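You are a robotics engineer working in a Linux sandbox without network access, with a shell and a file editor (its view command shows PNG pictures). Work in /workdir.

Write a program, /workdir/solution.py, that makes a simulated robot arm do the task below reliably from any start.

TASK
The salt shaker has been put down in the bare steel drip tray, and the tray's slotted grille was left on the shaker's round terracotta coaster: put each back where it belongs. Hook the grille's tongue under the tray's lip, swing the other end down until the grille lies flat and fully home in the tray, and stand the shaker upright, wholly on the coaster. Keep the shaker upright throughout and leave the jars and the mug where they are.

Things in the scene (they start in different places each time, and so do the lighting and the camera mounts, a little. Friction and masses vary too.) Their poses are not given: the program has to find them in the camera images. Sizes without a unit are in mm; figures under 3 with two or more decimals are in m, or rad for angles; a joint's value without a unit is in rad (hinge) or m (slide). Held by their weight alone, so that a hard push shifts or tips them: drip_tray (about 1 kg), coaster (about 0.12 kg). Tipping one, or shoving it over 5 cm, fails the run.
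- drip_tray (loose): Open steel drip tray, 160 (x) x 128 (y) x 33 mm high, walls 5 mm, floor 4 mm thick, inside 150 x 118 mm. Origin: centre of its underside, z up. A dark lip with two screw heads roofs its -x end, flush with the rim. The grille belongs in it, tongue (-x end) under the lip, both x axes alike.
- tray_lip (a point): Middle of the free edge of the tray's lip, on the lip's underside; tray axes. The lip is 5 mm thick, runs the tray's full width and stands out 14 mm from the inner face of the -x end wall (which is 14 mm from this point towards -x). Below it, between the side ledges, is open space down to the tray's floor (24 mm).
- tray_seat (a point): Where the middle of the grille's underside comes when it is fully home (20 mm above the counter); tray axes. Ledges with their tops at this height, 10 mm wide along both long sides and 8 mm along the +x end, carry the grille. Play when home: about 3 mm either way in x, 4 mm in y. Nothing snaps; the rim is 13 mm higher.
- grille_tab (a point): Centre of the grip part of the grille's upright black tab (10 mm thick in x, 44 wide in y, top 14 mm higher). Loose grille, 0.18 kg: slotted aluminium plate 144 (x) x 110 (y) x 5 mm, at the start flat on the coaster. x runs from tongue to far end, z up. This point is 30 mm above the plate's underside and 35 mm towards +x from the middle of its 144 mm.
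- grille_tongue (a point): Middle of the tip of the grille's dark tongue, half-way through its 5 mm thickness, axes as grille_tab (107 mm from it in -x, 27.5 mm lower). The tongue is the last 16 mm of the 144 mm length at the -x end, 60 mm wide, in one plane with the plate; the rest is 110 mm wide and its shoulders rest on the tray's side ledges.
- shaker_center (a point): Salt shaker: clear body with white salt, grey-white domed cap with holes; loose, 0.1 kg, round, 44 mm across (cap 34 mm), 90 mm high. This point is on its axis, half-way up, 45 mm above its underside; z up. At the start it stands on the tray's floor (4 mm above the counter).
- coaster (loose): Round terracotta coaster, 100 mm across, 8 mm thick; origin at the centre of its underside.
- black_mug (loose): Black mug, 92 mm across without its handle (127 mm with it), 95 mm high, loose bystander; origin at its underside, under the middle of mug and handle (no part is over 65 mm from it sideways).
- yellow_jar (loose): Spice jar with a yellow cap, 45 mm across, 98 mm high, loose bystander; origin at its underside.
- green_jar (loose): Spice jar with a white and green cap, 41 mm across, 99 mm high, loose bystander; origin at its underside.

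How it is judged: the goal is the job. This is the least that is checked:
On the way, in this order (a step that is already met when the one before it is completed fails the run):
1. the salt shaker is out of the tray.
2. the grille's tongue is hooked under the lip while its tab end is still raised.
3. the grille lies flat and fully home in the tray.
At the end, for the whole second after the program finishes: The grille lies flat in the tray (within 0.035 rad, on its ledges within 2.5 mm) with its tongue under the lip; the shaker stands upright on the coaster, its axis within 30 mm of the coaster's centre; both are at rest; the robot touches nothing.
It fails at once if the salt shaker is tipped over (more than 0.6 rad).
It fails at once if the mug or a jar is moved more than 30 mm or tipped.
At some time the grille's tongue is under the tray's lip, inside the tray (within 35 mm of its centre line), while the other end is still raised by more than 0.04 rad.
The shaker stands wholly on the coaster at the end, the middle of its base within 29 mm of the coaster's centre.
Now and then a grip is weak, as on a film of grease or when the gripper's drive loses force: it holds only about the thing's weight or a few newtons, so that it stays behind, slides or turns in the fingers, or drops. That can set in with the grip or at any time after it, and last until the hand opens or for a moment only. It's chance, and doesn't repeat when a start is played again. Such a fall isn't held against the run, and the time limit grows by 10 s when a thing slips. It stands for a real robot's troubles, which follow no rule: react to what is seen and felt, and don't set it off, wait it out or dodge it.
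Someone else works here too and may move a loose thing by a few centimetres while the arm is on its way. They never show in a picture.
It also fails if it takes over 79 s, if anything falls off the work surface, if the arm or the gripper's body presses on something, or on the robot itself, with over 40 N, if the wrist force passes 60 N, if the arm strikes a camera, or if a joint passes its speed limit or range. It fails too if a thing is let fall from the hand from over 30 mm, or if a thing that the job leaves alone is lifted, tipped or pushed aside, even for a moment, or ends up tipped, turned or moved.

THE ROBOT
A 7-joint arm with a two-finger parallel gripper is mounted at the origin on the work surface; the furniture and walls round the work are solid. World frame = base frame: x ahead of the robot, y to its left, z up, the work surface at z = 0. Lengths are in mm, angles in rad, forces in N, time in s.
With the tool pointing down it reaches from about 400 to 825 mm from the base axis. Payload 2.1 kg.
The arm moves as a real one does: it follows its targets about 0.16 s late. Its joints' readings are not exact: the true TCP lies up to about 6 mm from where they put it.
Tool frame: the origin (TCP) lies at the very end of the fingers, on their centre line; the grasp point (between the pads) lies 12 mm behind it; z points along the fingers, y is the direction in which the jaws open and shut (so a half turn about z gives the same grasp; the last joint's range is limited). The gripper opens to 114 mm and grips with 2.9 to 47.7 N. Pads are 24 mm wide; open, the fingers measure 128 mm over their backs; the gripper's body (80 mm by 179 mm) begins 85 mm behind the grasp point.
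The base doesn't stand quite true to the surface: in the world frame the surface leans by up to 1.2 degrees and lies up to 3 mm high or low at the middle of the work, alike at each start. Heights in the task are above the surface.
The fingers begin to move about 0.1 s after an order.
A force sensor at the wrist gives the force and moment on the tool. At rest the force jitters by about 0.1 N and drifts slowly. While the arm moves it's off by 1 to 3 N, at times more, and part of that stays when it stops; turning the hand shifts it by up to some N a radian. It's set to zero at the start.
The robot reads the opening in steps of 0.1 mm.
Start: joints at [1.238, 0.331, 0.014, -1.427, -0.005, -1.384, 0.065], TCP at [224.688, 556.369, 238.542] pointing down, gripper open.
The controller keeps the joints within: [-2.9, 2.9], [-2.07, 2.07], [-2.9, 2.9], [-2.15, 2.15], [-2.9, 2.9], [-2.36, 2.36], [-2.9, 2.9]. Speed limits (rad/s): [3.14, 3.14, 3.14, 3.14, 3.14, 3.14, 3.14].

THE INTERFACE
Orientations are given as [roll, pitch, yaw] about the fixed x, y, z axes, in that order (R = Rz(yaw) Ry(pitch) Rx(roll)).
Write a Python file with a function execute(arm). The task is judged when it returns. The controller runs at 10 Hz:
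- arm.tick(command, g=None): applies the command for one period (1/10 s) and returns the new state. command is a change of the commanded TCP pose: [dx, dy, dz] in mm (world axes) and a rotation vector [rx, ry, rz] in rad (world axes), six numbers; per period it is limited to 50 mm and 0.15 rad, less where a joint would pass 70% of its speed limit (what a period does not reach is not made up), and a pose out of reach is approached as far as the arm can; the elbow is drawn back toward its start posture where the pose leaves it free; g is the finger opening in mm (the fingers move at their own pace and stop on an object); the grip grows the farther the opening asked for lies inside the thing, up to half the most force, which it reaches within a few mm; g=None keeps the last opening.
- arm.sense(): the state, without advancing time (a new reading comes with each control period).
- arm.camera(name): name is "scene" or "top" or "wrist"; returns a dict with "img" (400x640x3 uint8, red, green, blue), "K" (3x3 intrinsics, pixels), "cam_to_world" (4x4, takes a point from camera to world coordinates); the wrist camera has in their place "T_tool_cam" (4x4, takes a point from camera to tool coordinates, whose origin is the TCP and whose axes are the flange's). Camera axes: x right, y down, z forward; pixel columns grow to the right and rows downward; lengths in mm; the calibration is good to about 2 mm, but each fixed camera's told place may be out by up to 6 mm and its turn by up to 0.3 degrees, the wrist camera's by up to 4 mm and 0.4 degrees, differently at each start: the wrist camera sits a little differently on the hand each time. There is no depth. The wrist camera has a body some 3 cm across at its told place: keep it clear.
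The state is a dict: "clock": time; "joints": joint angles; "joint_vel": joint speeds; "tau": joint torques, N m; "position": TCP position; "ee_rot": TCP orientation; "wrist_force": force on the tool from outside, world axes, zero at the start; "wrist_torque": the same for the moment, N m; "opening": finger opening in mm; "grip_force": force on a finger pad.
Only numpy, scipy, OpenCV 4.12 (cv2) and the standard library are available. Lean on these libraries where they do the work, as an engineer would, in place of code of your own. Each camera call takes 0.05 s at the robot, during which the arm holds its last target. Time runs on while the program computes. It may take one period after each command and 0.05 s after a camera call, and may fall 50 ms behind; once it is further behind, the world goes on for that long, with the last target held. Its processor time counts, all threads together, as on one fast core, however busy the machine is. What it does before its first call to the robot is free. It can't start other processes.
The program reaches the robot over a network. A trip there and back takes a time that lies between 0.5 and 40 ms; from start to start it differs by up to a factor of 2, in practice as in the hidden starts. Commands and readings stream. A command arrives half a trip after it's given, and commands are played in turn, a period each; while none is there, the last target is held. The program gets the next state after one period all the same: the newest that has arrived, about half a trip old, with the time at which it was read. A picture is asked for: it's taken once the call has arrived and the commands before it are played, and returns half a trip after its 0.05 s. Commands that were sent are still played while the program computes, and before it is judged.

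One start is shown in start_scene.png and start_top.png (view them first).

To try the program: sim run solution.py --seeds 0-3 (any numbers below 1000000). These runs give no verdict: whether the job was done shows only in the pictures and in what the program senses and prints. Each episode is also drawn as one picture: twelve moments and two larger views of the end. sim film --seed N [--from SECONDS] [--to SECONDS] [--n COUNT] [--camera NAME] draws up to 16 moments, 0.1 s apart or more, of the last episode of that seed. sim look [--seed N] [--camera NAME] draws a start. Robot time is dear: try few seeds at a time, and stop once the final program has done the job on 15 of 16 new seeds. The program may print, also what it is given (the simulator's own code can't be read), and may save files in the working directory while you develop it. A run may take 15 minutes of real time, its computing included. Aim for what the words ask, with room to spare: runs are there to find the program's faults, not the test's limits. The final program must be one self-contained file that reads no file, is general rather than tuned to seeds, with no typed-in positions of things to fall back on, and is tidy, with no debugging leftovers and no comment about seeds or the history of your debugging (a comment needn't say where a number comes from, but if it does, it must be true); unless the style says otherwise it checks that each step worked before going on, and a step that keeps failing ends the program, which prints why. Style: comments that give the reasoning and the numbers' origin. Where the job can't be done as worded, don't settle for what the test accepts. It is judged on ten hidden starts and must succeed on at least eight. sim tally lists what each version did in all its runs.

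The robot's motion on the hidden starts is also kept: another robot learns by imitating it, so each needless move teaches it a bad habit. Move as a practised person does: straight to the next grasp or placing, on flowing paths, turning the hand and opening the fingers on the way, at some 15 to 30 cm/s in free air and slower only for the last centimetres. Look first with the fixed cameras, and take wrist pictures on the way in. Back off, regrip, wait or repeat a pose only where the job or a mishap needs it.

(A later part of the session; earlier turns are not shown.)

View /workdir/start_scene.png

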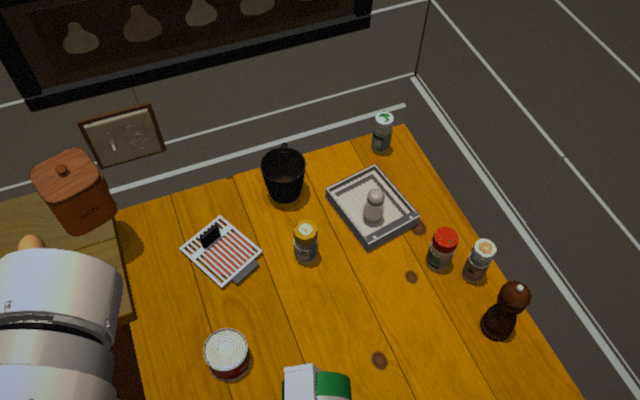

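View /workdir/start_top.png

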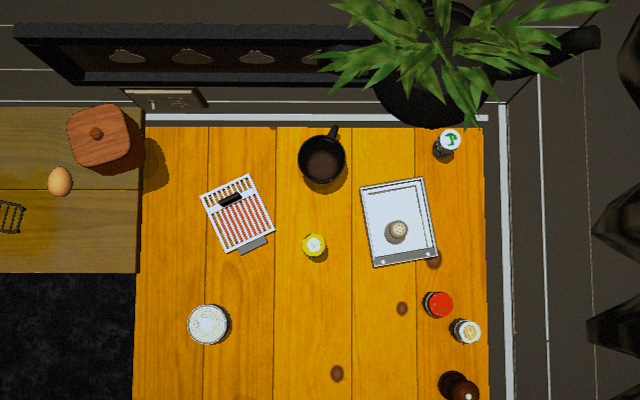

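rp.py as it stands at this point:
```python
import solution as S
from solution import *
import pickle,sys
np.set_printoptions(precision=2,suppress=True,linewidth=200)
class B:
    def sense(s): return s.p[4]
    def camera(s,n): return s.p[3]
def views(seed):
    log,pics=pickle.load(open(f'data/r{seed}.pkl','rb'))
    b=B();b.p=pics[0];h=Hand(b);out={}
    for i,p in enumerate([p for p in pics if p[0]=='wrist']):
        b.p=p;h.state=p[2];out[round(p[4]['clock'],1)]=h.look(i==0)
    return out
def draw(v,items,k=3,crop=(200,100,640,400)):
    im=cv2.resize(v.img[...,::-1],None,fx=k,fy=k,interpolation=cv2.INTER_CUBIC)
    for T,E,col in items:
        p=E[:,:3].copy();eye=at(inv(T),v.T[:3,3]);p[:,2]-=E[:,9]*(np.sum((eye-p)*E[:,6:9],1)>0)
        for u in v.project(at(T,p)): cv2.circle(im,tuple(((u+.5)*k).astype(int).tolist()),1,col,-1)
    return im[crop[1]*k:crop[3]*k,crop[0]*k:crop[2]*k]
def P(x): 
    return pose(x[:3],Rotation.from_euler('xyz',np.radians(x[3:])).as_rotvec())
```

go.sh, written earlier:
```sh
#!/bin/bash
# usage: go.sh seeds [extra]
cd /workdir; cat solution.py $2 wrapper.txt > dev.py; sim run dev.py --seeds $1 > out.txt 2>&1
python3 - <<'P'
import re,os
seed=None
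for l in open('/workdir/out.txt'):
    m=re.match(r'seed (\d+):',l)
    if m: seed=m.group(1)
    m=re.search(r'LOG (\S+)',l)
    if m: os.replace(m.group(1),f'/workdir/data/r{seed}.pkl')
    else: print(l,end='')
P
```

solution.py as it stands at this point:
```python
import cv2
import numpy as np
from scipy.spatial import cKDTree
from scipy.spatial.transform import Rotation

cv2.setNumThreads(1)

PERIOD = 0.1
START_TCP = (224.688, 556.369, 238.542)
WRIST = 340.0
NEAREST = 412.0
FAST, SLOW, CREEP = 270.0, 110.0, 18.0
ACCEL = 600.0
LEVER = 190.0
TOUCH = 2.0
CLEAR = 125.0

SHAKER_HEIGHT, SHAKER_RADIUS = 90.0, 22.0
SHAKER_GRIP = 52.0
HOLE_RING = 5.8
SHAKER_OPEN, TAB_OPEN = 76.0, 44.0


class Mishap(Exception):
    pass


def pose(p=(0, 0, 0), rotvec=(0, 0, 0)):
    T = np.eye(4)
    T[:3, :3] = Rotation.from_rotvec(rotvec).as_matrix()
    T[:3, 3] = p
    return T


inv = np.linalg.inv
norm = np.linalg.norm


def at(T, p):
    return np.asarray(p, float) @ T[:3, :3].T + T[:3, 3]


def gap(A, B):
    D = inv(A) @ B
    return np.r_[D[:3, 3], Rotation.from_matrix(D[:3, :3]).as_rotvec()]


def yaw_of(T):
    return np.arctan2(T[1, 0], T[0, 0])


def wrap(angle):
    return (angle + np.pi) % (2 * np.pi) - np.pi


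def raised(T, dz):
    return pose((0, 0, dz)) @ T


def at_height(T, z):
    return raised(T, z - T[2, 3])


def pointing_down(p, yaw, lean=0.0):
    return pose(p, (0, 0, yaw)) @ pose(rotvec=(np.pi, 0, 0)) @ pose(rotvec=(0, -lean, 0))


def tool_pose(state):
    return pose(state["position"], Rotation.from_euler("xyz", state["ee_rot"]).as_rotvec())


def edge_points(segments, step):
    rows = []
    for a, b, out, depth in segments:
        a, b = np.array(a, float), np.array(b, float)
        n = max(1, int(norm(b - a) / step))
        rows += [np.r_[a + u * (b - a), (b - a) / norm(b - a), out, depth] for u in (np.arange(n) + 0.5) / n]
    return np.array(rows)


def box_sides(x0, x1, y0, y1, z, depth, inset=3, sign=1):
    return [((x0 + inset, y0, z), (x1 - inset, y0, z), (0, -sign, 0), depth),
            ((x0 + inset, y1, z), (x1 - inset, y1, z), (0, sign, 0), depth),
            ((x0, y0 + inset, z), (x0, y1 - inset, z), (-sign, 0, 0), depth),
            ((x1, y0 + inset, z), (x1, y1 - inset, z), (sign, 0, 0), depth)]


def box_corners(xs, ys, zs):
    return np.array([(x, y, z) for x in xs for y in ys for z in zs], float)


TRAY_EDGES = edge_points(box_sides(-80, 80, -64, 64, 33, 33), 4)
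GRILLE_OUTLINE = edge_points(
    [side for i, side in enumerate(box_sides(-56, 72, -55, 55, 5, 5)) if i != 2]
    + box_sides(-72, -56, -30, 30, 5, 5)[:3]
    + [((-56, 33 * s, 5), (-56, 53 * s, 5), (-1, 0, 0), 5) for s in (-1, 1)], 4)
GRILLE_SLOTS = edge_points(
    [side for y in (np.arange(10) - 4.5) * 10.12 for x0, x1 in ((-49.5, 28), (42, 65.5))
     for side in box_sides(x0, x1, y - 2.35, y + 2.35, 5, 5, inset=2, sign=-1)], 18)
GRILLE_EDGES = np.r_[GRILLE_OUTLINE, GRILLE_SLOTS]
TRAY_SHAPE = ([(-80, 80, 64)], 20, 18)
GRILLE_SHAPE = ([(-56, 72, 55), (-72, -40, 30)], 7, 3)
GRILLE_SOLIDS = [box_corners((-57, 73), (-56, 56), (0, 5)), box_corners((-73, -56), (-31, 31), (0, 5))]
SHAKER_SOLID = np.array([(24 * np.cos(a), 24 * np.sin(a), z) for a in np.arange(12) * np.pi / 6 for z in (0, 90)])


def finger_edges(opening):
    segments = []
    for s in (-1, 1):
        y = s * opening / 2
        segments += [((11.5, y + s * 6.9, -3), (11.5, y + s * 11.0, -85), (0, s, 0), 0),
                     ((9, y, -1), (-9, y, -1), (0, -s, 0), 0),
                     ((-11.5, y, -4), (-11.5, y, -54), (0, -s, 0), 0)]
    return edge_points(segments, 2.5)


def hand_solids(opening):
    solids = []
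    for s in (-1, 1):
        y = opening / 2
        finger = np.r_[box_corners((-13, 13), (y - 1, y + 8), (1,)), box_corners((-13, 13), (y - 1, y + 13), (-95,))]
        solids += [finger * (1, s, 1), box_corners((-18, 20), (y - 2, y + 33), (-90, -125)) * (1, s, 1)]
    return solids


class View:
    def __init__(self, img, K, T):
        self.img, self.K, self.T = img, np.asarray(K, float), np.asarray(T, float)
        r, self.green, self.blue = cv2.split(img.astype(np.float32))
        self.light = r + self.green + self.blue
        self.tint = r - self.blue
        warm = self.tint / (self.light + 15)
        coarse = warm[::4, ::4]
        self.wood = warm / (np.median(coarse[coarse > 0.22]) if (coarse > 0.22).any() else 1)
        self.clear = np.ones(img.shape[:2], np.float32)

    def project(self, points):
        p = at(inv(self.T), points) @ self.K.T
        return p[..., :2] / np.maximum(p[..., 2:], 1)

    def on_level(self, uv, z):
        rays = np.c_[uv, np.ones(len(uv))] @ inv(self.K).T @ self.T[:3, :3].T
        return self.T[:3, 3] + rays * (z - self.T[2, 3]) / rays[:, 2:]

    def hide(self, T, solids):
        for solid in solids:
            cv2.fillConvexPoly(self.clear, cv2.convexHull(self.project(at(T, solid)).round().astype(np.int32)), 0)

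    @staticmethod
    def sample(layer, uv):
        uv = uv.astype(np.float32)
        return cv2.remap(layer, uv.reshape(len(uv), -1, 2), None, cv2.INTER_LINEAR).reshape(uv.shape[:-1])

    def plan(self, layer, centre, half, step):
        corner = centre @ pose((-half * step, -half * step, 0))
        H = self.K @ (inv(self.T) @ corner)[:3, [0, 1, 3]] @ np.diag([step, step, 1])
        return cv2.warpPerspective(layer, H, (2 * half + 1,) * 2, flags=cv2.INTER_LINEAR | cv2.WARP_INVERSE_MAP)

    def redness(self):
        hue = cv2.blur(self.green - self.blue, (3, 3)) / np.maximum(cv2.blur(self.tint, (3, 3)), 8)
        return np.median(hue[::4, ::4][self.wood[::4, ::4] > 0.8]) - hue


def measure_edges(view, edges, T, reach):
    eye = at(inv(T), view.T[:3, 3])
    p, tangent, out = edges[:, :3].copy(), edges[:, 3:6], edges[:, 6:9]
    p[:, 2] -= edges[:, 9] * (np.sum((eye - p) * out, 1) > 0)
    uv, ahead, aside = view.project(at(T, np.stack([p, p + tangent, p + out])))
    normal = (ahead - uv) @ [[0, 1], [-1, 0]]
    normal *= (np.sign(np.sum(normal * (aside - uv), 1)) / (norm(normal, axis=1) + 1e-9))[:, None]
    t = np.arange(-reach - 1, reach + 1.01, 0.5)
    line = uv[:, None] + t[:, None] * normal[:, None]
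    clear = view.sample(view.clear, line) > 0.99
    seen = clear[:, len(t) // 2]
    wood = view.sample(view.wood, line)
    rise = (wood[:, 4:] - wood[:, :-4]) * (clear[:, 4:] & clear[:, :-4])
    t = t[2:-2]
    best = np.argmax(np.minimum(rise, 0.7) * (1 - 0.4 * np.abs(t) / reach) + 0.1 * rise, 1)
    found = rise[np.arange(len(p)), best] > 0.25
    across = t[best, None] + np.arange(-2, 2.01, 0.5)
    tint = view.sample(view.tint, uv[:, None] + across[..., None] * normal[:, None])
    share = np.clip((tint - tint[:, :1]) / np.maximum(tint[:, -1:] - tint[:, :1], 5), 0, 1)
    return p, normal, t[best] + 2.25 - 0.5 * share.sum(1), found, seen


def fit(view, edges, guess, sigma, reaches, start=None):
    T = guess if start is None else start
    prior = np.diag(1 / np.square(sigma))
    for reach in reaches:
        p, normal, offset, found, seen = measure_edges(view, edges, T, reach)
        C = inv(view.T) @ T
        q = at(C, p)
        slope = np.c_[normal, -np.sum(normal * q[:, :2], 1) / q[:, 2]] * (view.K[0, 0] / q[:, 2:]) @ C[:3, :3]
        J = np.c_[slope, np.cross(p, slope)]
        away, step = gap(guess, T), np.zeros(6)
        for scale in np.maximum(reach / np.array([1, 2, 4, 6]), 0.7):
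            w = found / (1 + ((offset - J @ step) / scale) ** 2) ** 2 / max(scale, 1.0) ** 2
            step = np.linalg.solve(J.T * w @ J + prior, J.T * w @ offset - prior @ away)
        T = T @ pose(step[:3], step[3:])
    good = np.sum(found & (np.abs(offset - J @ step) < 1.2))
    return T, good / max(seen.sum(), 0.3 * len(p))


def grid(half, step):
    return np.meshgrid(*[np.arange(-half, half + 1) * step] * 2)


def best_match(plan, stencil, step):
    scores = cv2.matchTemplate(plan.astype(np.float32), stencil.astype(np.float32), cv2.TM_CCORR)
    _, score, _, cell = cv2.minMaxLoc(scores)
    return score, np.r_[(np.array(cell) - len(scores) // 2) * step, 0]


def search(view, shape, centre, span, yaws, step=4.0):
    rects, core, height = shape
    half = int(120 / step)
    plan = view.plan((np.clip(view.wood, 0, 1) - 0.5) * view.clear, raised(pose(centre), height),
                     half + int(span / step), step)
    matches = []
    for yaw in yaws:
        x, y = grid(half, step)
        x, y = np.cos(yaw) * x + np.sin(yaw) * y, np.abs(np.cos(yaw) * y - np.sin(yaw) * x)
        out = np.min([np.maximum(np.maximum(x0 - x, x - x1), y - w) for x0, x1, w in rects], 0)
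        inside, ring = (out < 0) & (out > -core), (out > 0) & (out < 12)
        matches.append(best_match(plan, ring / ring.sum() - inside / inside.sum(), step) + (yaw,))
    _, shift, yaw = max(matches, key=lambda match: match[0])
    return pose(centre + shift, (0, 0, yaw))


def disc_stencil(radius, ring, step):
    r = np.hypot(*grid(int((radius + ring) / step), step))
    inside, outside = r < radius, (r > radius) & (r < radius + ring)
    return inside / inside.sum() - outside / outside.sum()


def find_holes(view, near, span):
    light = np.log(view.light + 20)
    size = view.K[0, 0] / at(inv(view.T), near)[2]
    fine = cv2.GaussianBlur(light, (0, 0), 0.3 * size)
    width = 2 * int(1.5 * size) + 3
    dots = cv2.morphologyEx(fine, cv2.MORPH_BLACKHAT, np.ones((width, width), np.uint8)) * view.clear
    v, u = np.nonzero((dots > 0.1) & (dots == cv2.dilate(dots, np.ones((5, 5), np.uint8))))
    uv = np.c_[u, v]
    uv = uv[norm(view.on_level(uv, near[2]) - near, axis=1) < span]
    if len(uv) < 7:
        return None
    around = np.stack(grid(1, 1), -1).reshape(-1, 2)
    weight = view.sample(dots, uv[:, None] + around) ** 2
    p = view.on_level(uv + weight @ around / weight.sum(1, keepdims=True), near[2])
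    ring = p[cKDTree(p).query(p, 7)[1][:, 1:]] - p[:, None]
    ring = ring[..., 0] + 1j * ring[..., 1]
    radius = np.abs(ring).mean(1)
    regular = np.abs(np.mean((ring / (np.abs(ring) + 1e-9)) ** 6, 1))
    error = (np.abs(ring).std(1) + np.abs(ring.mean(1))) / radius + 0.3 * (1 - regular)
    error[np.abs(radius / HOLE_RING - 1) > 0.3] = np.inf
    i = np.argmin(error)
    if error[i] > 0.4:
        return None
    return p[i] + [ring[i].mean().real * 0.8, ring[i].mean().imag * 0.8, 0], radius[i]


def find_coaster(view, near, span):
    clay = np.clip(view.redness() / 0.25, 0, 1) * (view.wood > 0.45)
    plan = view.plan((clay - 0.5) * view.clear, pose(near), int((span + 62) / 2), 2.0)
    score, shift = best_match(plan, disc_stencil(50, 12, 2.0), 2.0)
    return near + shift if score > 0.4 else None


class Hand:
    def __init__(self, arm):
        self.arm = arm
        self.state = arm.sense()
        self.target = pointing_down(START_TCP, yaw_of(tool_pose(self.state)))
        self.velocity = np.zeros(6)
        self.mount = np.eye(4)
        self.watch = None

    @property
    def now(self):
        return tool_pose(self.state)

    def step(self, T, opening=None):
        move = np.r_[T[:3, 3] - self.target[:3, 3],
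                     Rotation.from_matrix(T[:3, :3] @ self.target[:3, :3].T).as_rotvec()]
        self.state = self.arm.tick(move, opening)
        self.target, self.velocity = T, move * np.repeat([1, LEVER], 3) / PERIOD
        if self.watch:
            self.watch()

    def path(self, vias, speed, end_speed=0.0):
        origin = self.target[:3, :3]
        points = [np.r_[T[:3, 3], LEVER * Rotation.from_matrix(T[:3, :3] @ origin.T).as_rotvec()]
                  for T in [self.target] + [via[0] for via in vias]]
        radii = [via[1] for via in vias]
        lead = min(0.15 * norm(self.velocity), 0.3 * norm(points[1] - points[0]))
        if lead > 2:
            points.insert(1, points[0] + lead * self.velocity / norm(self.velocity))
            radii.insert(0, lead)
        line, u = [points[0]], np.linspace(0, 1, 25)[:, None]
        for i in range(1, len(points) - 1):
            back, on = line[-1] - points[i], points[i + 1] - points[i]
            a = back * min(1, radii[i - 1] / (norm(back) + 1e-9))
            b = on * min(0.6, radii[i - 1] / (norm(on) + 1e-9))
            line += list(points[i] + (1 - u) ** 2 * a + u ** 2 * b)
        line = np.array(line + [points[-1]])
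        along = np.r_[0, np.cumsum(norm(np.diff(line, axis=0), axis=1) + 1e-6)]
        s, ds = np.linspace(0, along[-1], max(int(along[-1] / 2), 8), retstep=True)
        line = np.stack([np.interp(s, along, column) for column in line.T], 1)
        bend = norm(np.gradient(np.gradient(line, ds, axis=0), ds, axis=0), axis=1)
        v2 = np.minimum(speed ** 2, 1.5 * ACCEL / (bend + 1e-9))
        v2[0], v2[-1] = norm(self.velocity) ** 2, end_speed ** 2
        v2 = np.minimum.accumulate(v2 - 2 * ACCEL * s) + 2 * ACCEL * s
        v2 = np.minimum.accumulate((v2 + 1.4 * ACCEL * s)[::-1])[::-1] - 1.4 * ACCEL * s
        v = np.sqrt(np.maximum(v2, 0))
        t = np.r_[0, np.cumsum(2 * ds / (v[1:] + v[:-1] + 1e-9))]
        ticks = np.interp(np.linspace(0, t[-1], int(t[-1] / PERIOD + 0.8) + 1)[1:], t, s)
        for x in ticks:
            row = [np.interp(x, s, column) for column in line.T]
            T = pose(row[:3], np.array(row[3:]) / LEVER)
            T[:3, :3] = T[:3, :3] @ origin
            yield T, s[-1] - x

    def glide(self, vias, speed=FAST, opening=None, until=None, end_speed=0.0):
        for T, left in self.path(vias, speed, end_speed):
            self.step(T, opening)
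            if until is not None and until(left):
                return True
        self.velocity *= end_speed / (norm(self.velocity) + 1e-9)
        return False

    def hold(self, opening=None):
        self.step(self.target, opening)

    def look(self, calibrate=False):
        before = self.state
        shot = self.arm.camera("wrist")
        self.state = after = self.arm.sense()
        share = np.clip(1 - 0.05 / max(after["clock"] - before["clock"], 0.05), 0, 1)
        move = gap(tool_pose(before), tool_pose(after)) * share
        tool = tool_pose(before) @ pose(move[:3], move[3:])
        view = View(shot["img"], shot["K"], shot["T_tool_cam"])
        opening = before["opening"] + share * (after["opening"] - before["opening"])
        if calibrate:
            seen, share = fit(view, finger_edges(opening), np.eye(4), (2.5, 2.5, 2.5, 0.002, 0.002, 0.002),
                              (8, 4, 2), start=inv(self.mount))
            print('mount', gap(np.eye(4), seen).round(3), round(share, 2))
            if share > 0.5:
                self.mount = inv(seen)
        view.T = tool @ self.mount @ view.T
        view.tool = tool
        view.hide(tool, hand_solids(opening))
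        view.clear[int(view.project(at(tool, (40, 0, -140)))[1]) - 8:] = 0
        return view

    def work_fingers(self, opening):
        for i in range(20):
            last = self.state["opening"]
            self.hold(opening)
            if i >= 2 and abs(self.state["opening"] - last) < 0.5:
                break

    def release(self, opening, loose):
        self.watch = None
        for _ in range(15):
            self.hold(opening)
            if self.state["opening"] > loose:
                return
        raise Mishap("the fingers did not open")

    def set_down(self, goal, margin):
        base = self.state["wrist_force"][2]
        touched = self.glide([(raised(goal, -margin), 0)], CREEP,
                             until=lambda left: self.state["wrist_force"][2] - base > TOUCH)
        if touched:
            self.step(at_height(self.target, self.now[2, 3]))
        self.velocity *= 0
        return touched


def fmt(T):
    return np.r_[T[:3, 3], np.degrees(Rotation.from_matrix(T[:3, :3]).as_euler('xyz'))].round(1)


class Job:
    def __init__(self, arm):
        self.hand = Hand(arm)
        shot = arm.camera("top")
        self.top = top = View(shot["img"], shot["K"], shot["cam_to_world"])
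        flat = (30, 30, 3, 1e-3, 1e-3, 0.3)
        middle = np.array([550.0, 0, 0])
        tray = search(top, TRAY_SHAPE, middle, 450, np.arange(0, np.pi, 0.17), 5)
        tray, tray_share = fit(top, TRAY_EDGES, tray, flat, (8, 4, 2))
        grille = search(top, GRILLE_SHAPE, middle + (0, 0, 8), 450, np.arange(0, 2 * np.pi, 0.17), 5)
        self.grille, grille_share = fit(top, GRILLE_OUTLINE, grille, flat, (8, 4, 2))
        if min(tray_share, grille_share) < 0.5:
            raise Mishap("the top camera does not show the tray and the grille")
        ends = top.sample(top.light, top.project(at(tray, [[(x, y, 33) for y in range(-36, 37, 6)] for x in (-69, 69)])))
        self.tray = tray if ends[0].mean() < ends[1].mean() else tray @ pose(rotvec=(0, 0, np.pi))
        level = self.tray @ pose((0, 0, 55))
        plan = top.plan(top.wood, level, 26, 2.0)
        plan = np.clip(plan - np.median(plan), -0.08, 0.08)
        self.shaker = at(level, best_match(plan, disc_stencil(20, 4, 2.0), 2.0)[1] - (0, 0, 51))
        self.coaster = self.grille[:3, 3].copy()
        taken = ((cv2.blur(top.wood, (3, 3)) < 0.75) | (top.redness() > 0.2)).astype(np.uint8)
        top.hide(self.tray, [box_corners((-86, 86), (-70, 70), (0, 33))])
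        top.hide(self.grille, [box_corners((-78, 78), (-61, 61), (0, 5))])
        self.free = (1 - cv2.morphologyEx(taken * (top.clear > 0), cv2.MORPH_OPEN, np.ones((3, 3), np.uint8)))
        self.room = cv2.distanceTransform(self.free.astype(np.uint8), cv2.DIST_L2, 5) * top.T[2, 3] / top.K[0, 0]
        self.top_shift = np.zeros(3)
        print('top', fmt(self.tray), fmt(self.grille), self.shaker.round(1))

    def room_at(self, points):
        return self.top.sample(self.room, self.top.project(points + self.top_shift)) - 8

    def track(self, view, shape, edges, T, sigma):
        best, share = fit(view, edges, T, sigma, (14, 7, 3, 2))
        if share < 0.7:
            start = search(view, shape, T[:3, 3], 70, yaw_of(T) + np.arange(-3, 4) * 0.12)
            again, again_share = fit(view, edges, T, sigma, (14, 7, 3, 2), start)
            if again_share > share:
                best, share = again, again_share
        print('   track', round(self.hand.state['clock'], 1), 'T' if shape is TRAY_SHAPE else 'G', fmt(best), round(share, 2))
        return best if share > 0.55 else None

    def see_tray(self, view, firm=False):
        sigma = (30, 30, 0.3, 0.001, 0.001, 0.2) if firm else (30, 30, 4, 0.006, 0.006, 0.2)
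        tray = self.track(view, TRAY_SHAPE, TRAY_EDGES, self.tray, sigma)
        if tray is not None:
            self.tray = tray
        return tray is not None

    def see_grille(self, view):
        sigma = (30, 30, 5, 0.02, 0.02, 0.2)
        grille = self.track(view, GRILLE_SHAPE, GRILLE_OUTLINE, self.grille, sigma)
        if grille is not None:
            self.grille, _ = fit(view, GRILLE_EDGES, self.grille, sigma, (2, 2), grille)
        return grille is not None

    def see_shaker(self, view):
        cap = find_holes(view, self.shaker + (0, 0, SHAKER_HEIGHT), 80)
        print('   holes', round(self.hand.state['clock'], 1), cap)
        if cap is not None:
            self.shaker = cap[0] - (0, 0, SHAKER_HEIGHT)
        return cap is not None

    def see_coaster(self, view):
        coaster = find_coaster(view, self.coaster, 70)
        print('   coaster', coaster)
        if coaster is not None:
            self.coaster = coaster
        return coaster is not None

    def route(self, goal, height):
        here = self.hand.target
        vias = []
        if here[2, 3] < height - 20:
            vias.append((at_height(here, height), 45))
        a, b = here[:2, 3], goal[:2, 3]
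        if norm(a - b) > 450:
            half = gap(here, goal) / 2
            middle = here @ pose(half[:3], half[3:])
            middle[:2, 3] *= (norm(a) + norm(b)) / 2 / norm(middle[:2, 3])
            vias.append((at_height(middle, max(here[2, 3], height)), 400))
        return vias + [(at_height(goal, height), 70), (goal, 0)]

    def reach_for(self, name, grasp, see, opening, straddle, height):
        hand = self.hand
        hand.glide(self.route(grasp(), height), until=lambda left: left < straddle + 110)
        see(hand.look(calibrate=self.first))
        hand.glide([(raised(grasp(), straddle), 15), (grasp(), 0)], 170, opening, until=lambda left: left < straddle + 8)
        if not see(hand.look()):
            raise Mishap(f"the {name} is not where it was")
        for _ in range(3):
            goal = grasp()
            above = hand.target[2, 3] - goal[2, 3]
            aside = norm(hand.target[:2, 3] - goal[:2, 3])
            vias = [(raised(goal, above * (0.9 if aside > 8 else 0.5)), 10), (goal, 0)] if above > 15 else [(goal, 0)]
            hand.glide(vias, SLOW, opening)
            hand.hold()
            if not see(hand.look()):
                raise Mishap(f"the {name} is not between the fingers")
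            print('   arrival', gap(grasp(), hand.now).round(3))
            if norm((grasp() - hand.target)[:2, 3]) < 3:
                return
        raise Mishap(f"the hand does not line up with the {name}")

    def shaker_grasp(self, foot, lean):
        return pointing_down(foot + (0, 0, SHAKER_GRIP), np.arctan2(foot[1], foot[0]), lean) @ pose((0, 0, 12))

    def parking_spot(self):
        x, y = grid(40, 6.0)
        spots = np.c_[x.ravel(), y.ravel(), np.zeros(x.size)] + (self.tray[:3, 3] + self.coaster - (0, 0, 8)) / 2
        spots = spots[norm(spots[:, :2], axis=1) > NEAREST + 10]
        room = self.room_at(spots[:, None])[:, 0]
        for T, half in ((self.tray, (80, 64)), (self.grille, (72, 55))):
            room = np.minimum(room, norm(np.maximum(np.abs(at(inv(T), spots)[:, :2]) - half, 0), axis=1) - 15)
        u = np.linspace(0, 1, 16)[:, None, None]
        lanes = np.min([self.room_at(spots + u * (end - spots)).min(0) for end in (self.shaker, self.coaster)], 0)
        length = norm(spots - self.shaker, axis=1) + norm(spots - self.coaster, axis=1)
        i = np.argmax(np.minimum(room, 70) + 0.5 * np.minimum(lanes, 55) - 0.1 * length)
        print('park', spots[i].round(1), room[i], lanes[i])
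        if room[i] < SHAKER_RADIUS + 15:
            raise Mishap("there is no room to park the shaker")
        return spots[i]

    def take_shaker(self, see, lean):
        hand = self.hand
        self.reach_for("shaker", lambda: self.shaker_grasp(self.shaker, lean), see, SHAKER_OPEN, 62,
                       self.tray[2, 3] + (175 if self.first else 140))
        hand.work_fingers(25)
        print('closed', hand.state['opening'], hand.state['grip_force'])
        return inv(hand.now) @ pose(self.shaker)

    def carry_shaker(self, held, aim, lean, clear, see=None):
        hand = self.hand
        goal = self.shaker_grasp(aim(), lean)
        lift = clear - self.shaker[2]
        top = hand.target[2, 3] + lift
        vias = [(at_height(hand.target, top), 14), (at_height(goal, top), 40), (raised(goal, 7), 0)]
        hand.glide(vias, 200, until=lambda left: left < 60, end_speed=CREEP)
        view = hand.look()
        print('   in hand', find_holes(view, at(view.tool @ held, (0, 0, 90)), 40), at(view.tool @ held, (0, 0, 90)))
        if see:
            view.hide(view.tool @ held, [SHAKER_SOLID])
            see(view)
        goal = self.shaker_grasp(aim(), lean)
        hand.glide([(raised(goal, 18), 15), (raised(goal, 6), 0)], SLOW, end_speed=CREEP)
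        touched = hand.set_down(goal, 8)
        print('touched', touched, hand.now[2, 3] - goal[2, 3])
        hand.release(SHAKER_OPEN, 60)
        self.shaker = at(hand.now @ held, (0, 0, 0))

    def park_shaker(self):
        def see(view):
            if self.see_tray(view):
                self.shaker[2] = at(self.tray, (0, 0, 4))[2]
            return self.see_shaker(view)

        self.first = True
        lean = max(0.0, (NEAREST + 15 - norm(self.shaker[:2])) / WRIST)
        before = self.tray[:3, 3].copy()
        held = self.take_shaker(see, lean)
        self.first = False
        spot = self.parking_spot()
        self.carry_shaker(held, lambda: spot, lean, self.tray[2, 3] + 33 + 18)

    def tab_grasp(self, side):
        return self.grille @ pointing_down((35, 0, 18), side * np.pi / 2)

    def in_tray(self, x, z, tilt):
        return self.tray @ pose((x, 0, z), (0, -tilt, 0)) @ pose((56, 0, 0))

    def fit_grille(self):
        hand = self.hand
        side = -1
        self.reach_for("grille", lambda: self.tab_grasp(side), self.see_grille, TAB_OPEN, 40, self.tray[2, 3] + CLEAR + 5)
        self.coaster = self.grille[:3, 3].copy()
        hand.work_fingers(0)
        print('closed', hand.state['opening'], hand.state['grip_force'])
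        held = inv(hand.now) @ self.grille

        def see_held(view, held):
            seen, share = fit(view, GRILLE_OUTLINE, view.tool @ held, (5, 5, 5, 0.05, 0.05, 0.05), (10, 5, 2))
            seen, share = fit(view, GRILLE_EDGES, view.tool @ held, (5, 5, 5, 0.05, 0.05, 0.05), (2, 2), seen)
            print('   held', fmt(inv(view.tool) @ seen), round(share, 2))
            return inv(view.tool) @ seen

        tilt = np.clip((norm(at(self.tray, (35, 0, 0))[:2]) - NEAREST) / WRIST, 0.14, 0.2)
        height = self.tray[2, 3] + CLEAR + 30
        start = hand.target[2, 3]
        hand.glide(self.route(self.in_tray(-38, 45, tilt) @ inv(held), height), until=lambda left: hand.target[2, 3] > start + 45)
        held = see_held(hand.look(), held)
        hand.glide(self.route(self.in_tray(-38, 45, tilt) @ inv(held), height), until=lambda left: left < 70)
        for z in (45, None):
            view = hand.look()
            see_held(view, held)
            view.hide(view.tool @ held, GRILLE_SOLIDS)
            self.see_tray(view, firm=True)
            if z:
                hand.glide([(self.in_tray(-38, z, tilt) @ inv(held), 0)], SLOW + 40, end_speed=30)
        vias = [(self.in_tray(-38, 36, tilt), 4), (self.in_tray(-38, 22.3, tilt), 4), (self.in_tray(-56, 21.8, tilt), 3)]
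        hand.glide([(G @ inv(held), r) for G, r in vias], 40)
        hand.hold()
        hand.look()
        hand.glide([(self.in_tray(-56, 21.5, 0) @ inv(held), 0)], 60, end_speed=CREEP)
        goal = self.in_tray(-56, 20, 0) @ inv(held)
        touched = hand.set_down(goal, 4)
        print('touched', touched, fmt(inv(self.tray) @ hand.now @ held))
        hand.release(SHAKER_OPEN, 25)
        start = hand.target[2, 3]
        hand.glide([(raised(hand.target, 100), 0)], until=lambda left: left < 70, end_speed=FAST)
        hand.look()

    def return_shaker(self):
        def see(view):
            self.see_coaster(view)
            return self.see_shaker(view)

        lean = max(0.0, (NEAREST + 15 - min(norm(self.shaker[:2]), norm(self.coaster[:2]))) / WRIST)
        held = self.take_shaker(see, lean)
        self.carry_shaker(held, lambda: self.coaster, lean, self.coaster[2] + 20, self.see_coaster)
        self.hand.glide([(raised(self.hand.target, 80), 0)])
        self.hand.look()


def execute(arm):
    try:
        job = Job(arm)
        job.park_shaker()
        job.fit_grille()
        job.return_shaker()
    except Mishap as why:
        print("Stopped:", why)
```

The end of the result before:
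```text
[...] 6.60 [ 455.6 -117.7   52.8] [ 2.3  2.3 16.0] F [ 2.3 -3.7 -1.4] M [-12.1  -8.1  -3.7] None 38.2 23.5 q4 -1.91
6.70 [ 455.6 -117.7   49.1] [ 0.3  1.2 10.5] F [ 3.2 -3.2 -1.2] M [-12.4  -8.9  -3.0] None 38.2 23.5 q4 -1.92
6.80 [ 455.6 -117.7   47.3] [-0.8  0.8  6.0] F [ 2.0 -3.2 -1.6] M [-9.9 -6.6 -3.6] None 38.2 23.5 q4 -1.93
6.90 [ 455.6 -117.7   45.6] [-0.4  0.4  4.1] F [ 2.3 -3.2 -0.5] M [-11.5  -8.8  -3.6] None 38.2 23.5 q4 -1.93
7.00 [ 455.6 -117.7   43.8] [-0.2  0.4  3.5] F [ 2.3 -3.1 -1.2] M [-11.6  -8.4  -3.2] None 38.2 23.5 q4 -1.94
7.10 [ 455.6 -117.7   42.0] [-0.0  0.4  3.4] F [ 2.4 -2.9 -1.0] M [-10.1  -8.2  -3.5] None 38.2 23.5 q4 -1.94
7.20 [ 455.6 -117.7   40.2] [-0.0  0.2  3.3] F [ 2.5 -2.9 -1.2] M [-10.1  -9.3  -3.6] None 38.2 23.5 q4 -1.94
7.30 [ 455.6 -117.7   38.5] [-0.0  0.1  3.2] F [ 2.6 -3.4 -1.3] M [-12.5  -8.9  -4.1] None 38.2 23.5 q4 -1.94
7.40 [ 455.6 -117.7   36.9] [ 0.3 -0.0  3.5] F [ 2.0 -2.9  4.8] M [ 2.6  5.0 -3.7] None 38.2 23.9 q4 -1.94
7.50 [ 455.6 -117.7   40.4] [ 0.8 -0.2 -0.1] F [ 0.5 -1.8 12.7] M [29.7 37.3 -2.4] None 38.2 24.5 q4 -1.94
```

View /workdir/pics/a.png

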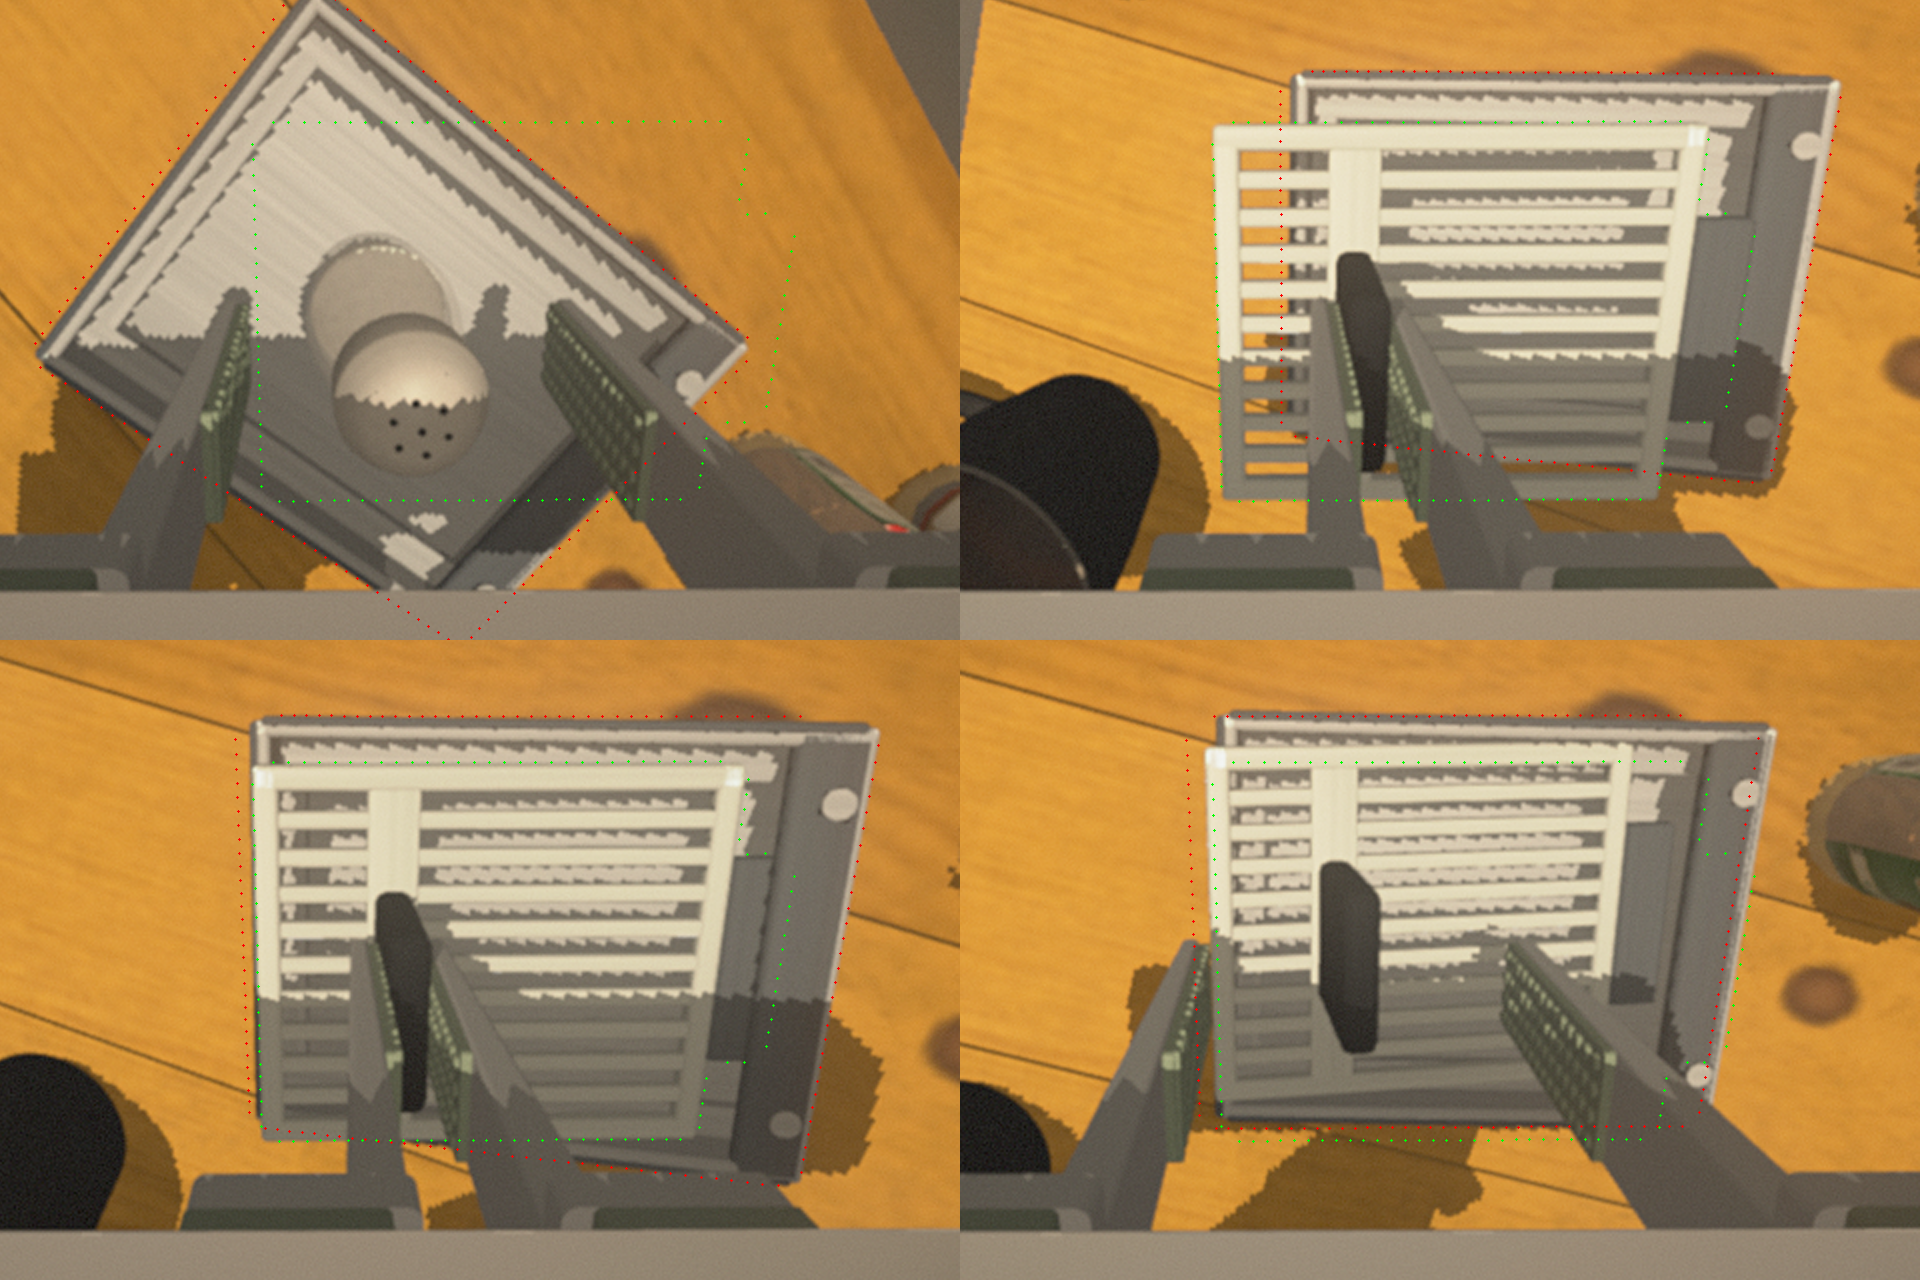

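```bash
cd /workdir; cat > probe.txt <<'E'

def execute(arm):
    job=Job(arm);job.first=True;hand=job.hand
    def see(view):
        job.tray,_=fit(view,TRAY_EDGES,job.tray,(30,30,20,.05,.05,.2),(14,7,3,2));job.shaker[2]=job.tray[2,3]+4
        return job.see_shaker(view)
    job.reach_for("shaker", lambda: job.shaker_grasp(job.shaker, 0), see, 50, 62,175)
    for z in (36,44,50,56,62,68,74,79,84):
        hand.glide([(at_height(hand.target,job.shaker[2]+z),0)]);hand.hold()
        hand.work_fingers(10);print(z,hand.now[2,3]-job.shaker[2],hand.state['opening'],hand.state['wrist_force']);hand.work_fingers(46)
E
./go.sh 0 probe.txt; python3 - <<'E'
import sys;sys.path.insert(0,'/workdir')
from rp import *
log,pics=pickle.load(open('/workdir/data/ex0.pkl','rb'))
V=views(1);a=V[11.1].img[40:150,360:490];b=V[22.6].img[260:400,320:460]
cv2.imwrite('/workdir/pics/a.png',np.hstack([cv2.resize(a,(910,770),interpolation=2),cv2.resize(b,(770,770),interpolation=2)])[...,::-1])
E
```

View /workdir/pics/a.png

```text
seed 0: ran (16.74 s)
  peaks (forces smoothed over 0.04 s; joint_speed as a share of its limit): {'wrist_N': 1.7, 'joint_speed': 0.13}
  printed:
    top [459.3  28.5   7.   -0.   -0.  -16.9] [ 435.7 -268.2    9.7   -0.    -0.    20.1] [445.   43.3  11. ]
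    mount [-1.86  1.74 -2.67  0.    0.   -0.  ] 0.75
       holes 2.5 (array([436.06,  42.94,  98.64]), np.float64(6.061778628369338))
       holes 3.0 (array([436.19,  44.61,  98.13]), np.float64(5.959277657041276))
       holes 4.0 (array([437.49,  45.04,  99.24]), np.float64(6.008874148253547))
       arrival [-1.32  0.32  0.07 -0.    0.    0.  ]
    36 36.06936497774476 38.940000000000005 [ 2.15 -1.99 -0.43]
    44 43.395619007746006 36.85 [ 2.56 -2.24 -1.25]
    50 49.902812620302676 34.76 [ 2.15 -1.94 -1.27]
    56 55.95208344258876 33.33 [ 2.36 -2.08 -0.09]
    62 61.95479554050466 33.0 [ 2.26 -2.34 -0.41]
    68 67.99553731562264 32.89 [ 2.46 -2.34 -0.37]
    74 73.91746419656461 32.230000000000004 [ 2.3  -2.01 -0.89]
    79 78.8016230901466 29.150000000000002 [ 2.08 -1.86 -1.07]
    84 83.84736636403758 22.99 [ 2.38 -2.17 -1.36]
seed 0 drawn, picture: /workdir/pics/film_20_0.png
1 run
mount [-1.1  -2.06 -1.31  0.    0.   -0.  ] 0.84
```

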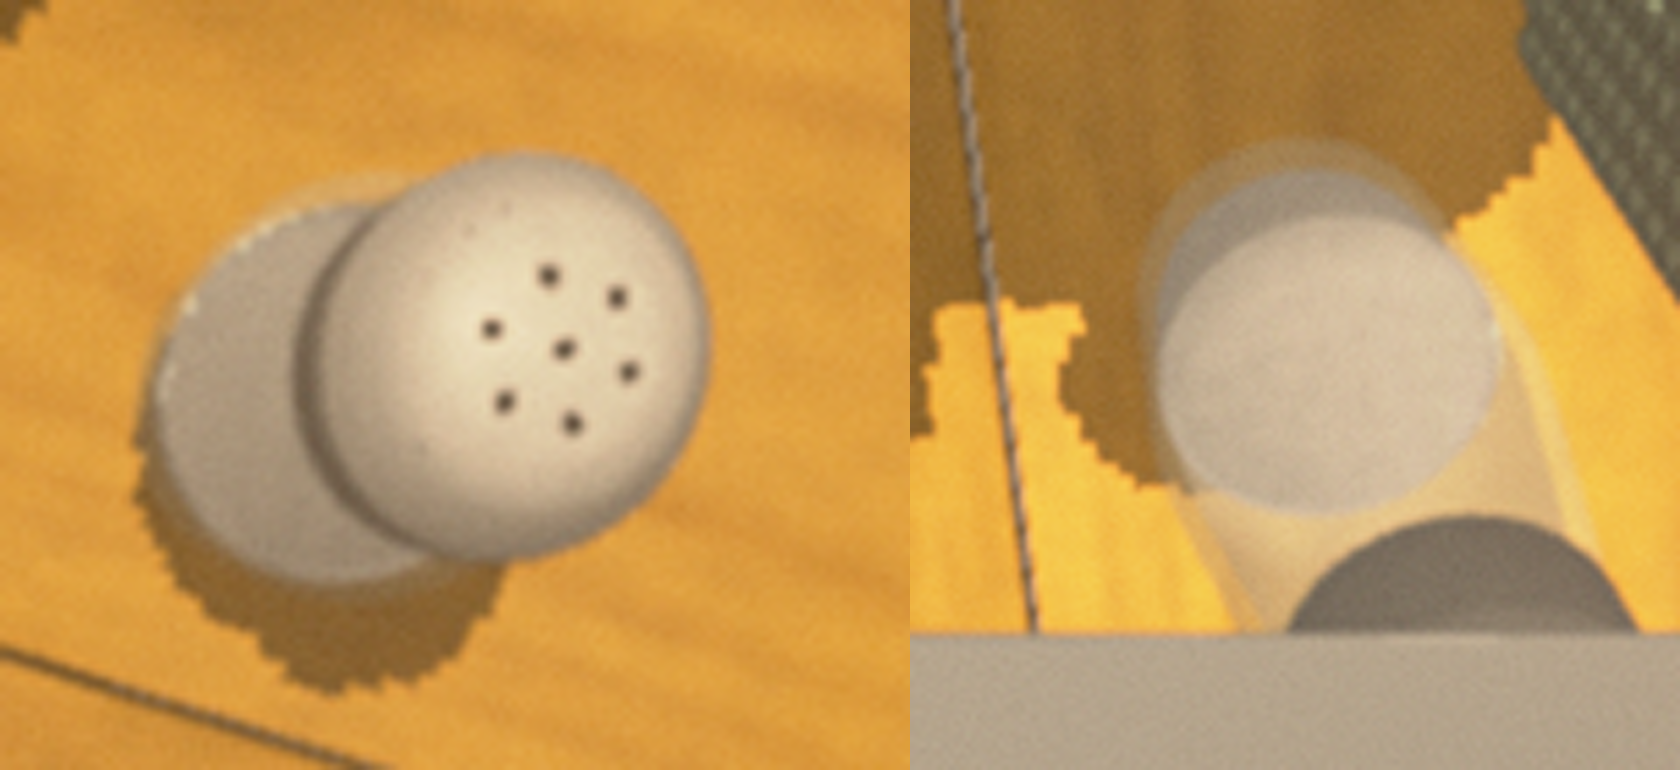

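```bash
cd /workdir; python3 - <<'E'
s=open('solution.py').read()
a=s.index('def measure_edges');b=s.index('def grid(')
s=s[:a]+'''def measure_edges(view, edges, T, reach, cue):
    p, tangent, out = edges[:, :3].copy(), edges[:, 3:6], edges[:, 6:9]
    if cue == "colour":
        layer, linear = view.wood, view.tint
        p[:, 2] -= edges[:, 9] * (np.sum((at(inv(T), view.T[:3, 3]) - p) * out, 1) > 0)
    else:
        layer, linear = -4 * view.log_light, -view.light
    uv, ahead, aside = view.project(at(T, np.stack([p, p + tangent, p + out])))
    normal = (ahead - uv) @ [[0, 1], [-1, 0]]
    normal *= (np.sign(np.sum(normal * (aside - uv), 1)) / (norm(normal, axis=1) + 1e-9))[:, None]
    t = np.arange(-reach - 1, reach + 1.01, 0.5)
    line = uv[:, None] + t[:, None] * normal[:, None]
    clear = view.sample(view.clear, line) > 0.99
    seen = clear[:, len(t) // 2]
    level = view.sample(layer, line)
    rise = (level[:, 4:] - level[:, :-4]) * (clear[:, 4:] & clear[:, :-4])
    t = t[2:-2]
    best = np.argmax(np.minimum(rise, 0.7) * (1 - 0.4 * np.abs(t) / reach) + 0.1 * np.tanh(rise), 1)
    found = rise[np.arange(len(p)), best] > 0.25
    across = t[best, None] + np.arange(-2, 2.01, 0.5)
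    mix = view.sample(linear, uv[:, None] + across[..., None] * normal[:, None])
    mix = np.clip((mix - mix[:, :1]) / np.maximum(mix[:, -1:] - mix[:, :1], 5), 0, 1)
    return p, normal, t[best] + 2.25 - 0.5 * mix.sum(1), found, seen


def fit(view, edges, guess, sigma, reaches, start=None, cues=("colour",)):
    T = guess if start is None else start
    prior = np.diag(1 / np.square(sigma))
    for reach in reaches:
        p, normal, offset, found, seen = map(
            np.concatenate, zip(*[measure_edges(view, edges, T, reach, cue) for cue in cues]))
        C = inv(view.T) @ T
        q = at(C, p)
        slope = np.c_[normal, -np.sum(normal * q[:, :2], 1) / q[:, 2]] * (view.K[0, 0] / q[:, 2:]) @ C[:3, :3]
        J = np.c_[slope, np.cross(p, slope)]
        away, step = gap(guess, T), np.zeros(6)
        for scale in np.maximum(reach / np.array([0.7, 1.2, 2, 3]), 1.0):
            w = found / (1 + ((offset - J @ step) / scale) ** 2) ** 2 / np.sqrt(scale)
            step = np.linalg.solve(J.T * w @ J + prior, J.T * w @ offset - prior @ away)
        T = T @ pose(step[:3], step[3:])
    good = (found & (np.abs(offset - J @ step) < 1.2)).reshape(len(cues), -1).any(0)
    return T, good.sum() / max(seen.sum() / len(cues), 0.3 * len(edges))


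'''+s[b:]
s=s.replace("        self.tint = r - self.blue\n","        self.log_light = np.log(self.light + 20)\n        self.tint = r - self.blue\n")
a=s.index('def find_holes');b=s.index('def find_coaster')
s=s[:a]+'''def find_cap(view, near, span):
    step, margin = 0.5, 24
    half = int(span / step) + margin
    plan = cv2.GaussianBlur(view.plan(view.log_light, pose(near), half, step), (0, 0), 0.7)
    dots = np.minimum(cv2.morphologyEx(plan, cv2.MORPH_BLACKHAT, np.ones((7, 7), np.uint8)), 0.25)
    grey = view.plan(view.clear * (view.wood < 0.55), pose(near), half, step)
    holes = cv2.dilate(dots * grey, np.ones((3, 3), np.uint8))
    size = 2 * (half - margin) + 1

    def ring(layer, radius, angles):
        cells = np.round(margin + radius / step * np.c_[np.sin(angles), np.cos(angles)]).astype(int)
        return [layer[i:i + size, j:j + size] for i, j in cells]

    six = np.arange(6) * np.pi / 3
    outer = sum(ring(dots + 0.1 * (1 - grey), 10.5, np.arange(12) * np.pi / 6)) / 12
    score = np.max([(sum(ring(holes, HOLE_RING, six + turn)) + ring(holes, 0, six[:1])[0]) / 7
                    - sum(ring(holes, HOLE_RING, six + turn + np.pi / 6)) / 6
                    for turn in np.arange(6) * np.pi / 18], 0) - outer
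    _, best, _, cell = cv2.minMaxLoc(cv2.blur(score, (3, 3)))
    find_cap.score = best
    return near + np.r_[(np.array(cell) - size // 2) * step, 0] if best > 0.07 else None


'''+s[b:]
s=s.replace("GRILLE_EDGES = np.r_[GRILLE_OUTLINE, GRILLE_SLOTS]","GRILLE_EDGES = np.r_[GRILLE_OUTLINE, GRILLE_SLOTS, edge_points([((-56, -28, 5), (-56, 28, 5), (-1, 0, 0), 0)], 4)]")
open('solution.py','w').write(s)
E
./go.sh 2>/dev/null >/dev/null --help; cat > t6.py <<'E'
from rp import *
import time
V=views(1);T=P([401.5,-287.7,-1.4,1.3,-.2,16.2]);H=P([-.1,34.8,17.1,180,.2,-90.1])
for t,v in V.items():
    t0=time.time();o=[]
    for near in ([410,-292,93.],[444,-78,92.]):
        o.append((find_cap(v,np.array(near),70),round(find_cap.score,3)))
    print(t,o,round(time.time()-t0,3))
top=P([396.5,-285.5,6.4,0,0,15.4])
for t in (3.9,4.5,5.5,7.8):
    top,s=fit(V[t],TRAY_EDGES,top,(30,30,8,.015,.015,.2),(14,7,3,2));print(t,fmt(top),s)
both=("colour","shade")
for t in (13.6,15.4,16.1,17.4):
  for cues in (both,("shade",)):
    v=V[t];G,s=fit(v,GRILLE_EDGES,v.tool@H,(5,5,5,.05,.05,.05),(4,3,2),cues=cues);print(t,fmt(inv(v.tool)@G),round(s,2))
ims=[]
for t in (19.2,20.4,21.1):
    v=V[t];A,s=fit(v,TRAY_EDGES,T,(30,30,1,.003,.003,.2),(14,7,3,2))
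    for g in (A@pose((0,0,20)),A@pose((10,0,27),(0,-.11,0))):
        G,s=fit(v,GRILLE_EDGES,g,(10,10,10,.1,.1,.1),(6,4,3,2),cues=both);print(t,fmt(inv(A)@G),round(s,2))
        ims.append(draw(v,[(G,GRILLE_EDGES,(0,0,255))],1,(0,0,640,400)))
cv2.imwrite('pics/a.png',np.vstack([np.hstack(ims[::2]),np.hstack(ims[1::2])]))
E
python3 t6.py; sim tally
```

```text
mount [-1.02 -2.02 -1.4   0.    0.   -0.  ] 0.91
3.9 [(array([ 409. , -291.5,   93. ]), 0.216), (None, 0.043)] 0.018
4.5 [(array([ 409.5, -292.5,   93. ]), 0.234), (array([484., -73.,  92.]), 0.081)] 0.015
5.5 [(array([ 410., -293.,   93.]), 0.221), (None, -0.053)] 0.014
7.8 [(array([ 386.5, -249.5,   93. ]), 0.091), (array([ 408.5, -125.5,   92. ]), 0.111)] 0.014
11.1 [(None, -0.1), (array([444., -80.,  92.]), 0.245)] 0.014
11.7 [(None, -0.1), (array([455. , -62.5,  92. ]), 0.086)] 0.014
12.5 [(None, -0.1), (None, -0.003)] 0.014
13.6 [(None, -0.1), (None, -0.002)] 0.014
15.4 [(array([ 446.5, -266.5,   93. ]), 0.097), (None, 0.006)] 0.015
16.1 [(array([ 394.5, -337. ,   93. ]), 0.098), (None, -0.042)] 0.016
17.4 [(array([ 377., -338.,   93.]), 0.105), (None, -0.1)] 0.018
19.2 [(array([ 402.5, -340.5,   93. ]), 0.114), (None, -0.1)] 0.019
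20.4 [(array([ 384. , -313.5,   93. ]), 0.075), (None, 0.066)] 0.022
21.1 [(array([ 370.5, -222.5,   93. ]), 0.076), (array([443., -80.,  92.]), 0.24)] 0.022
22.6 [(None, -0.1), (None, 0.029)] 0.021
3.9 [ 399.5 -287.3   -0.1   -1.3   -1.3   16.4] 0.8731343283582089
4.5 [ 401.8 -287.     0.4    0.8   -0.9   16.1] 1.0
5.5 [ 402.1 -287.3    0.3    1.8   -1.1   16.2] 0.918918918918919
7.8 [ 400.7 -287.7   -2.5    1.4   -0.9   16.5] 1.0
13.6 [ -0.3  34.9  18.2 179.8  -0.5 -90.2] 0.99
13.6 [ -0.4  34.9  18.5 179.7  -0.5 -90.2] 0.89
15.4 [ -0.5  34.8  18.4 179.8  -0.7 -90.2] 0.92
15.4 [ -0.6  34.8  18.8 179.5  -0.9 -90.2] 0.8
16.1 [  -0.7   34.8   18.6 -179.7   -0.6  -90.1] 0.88
16.1 [  -0.8   34.8   18.7 -179.6   -0.6  -90.2] 0.8
17.4 [ -1.2  34.6  19.4 179.9  -0.5 -90.2] 0.76
17.4 [  -1.2   34.6   19.5 -180.    -0.4  -90.2] 0.77
19.2 [-0.2 -1.9 22.4 -1.2 -8.4  0.8] 0.51
19.2 [ 8.7 -0.9 21.5  0.2 -6.4  1.6] 0.75
20.4 [-3.2 -2.3 24.   0.3 -1.1  0.1] 0.41
20.4 [10.7 -2.7 23.   0.5 -5.6  1.5] 0.81
21.1 [ 6.   0.9 25.4  5.2  4.7 -0.5] 0.48
21.1 [12.  -1.8 25.7  0.4 -5.8  1.4] 0.84
version 1, cap.py: 2 runs, on seeds 0-1; peak wrist force 0 N, highest fall 0 mm, largest shift of a thing to be left alone 0 mm
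version 2, cap.py: 14 runs, on seeds 2-15; peak wrist force 0 N, highest fall 0 mm, largest shift of a thing to be left alone 0 mm
version 3, explore.py: 1 runs, on seeds 0; peak wrist force 2 N, highest fall 0 mm, largest shift of a thing to be left alone 0 mm
version 4, dev.py: 2 runs, on seeds 0-1; peak wrist force 21 N, highest fall 0 mm, largest shift of a thing to be left alone 0 mm
version 5, dev.py: 1 runs, on seeds 0; peak wrist force 2 N, highest fall 0 mm, largest shift of a thing to be left alone 0 mm
The program as it stands hasn't run.
```

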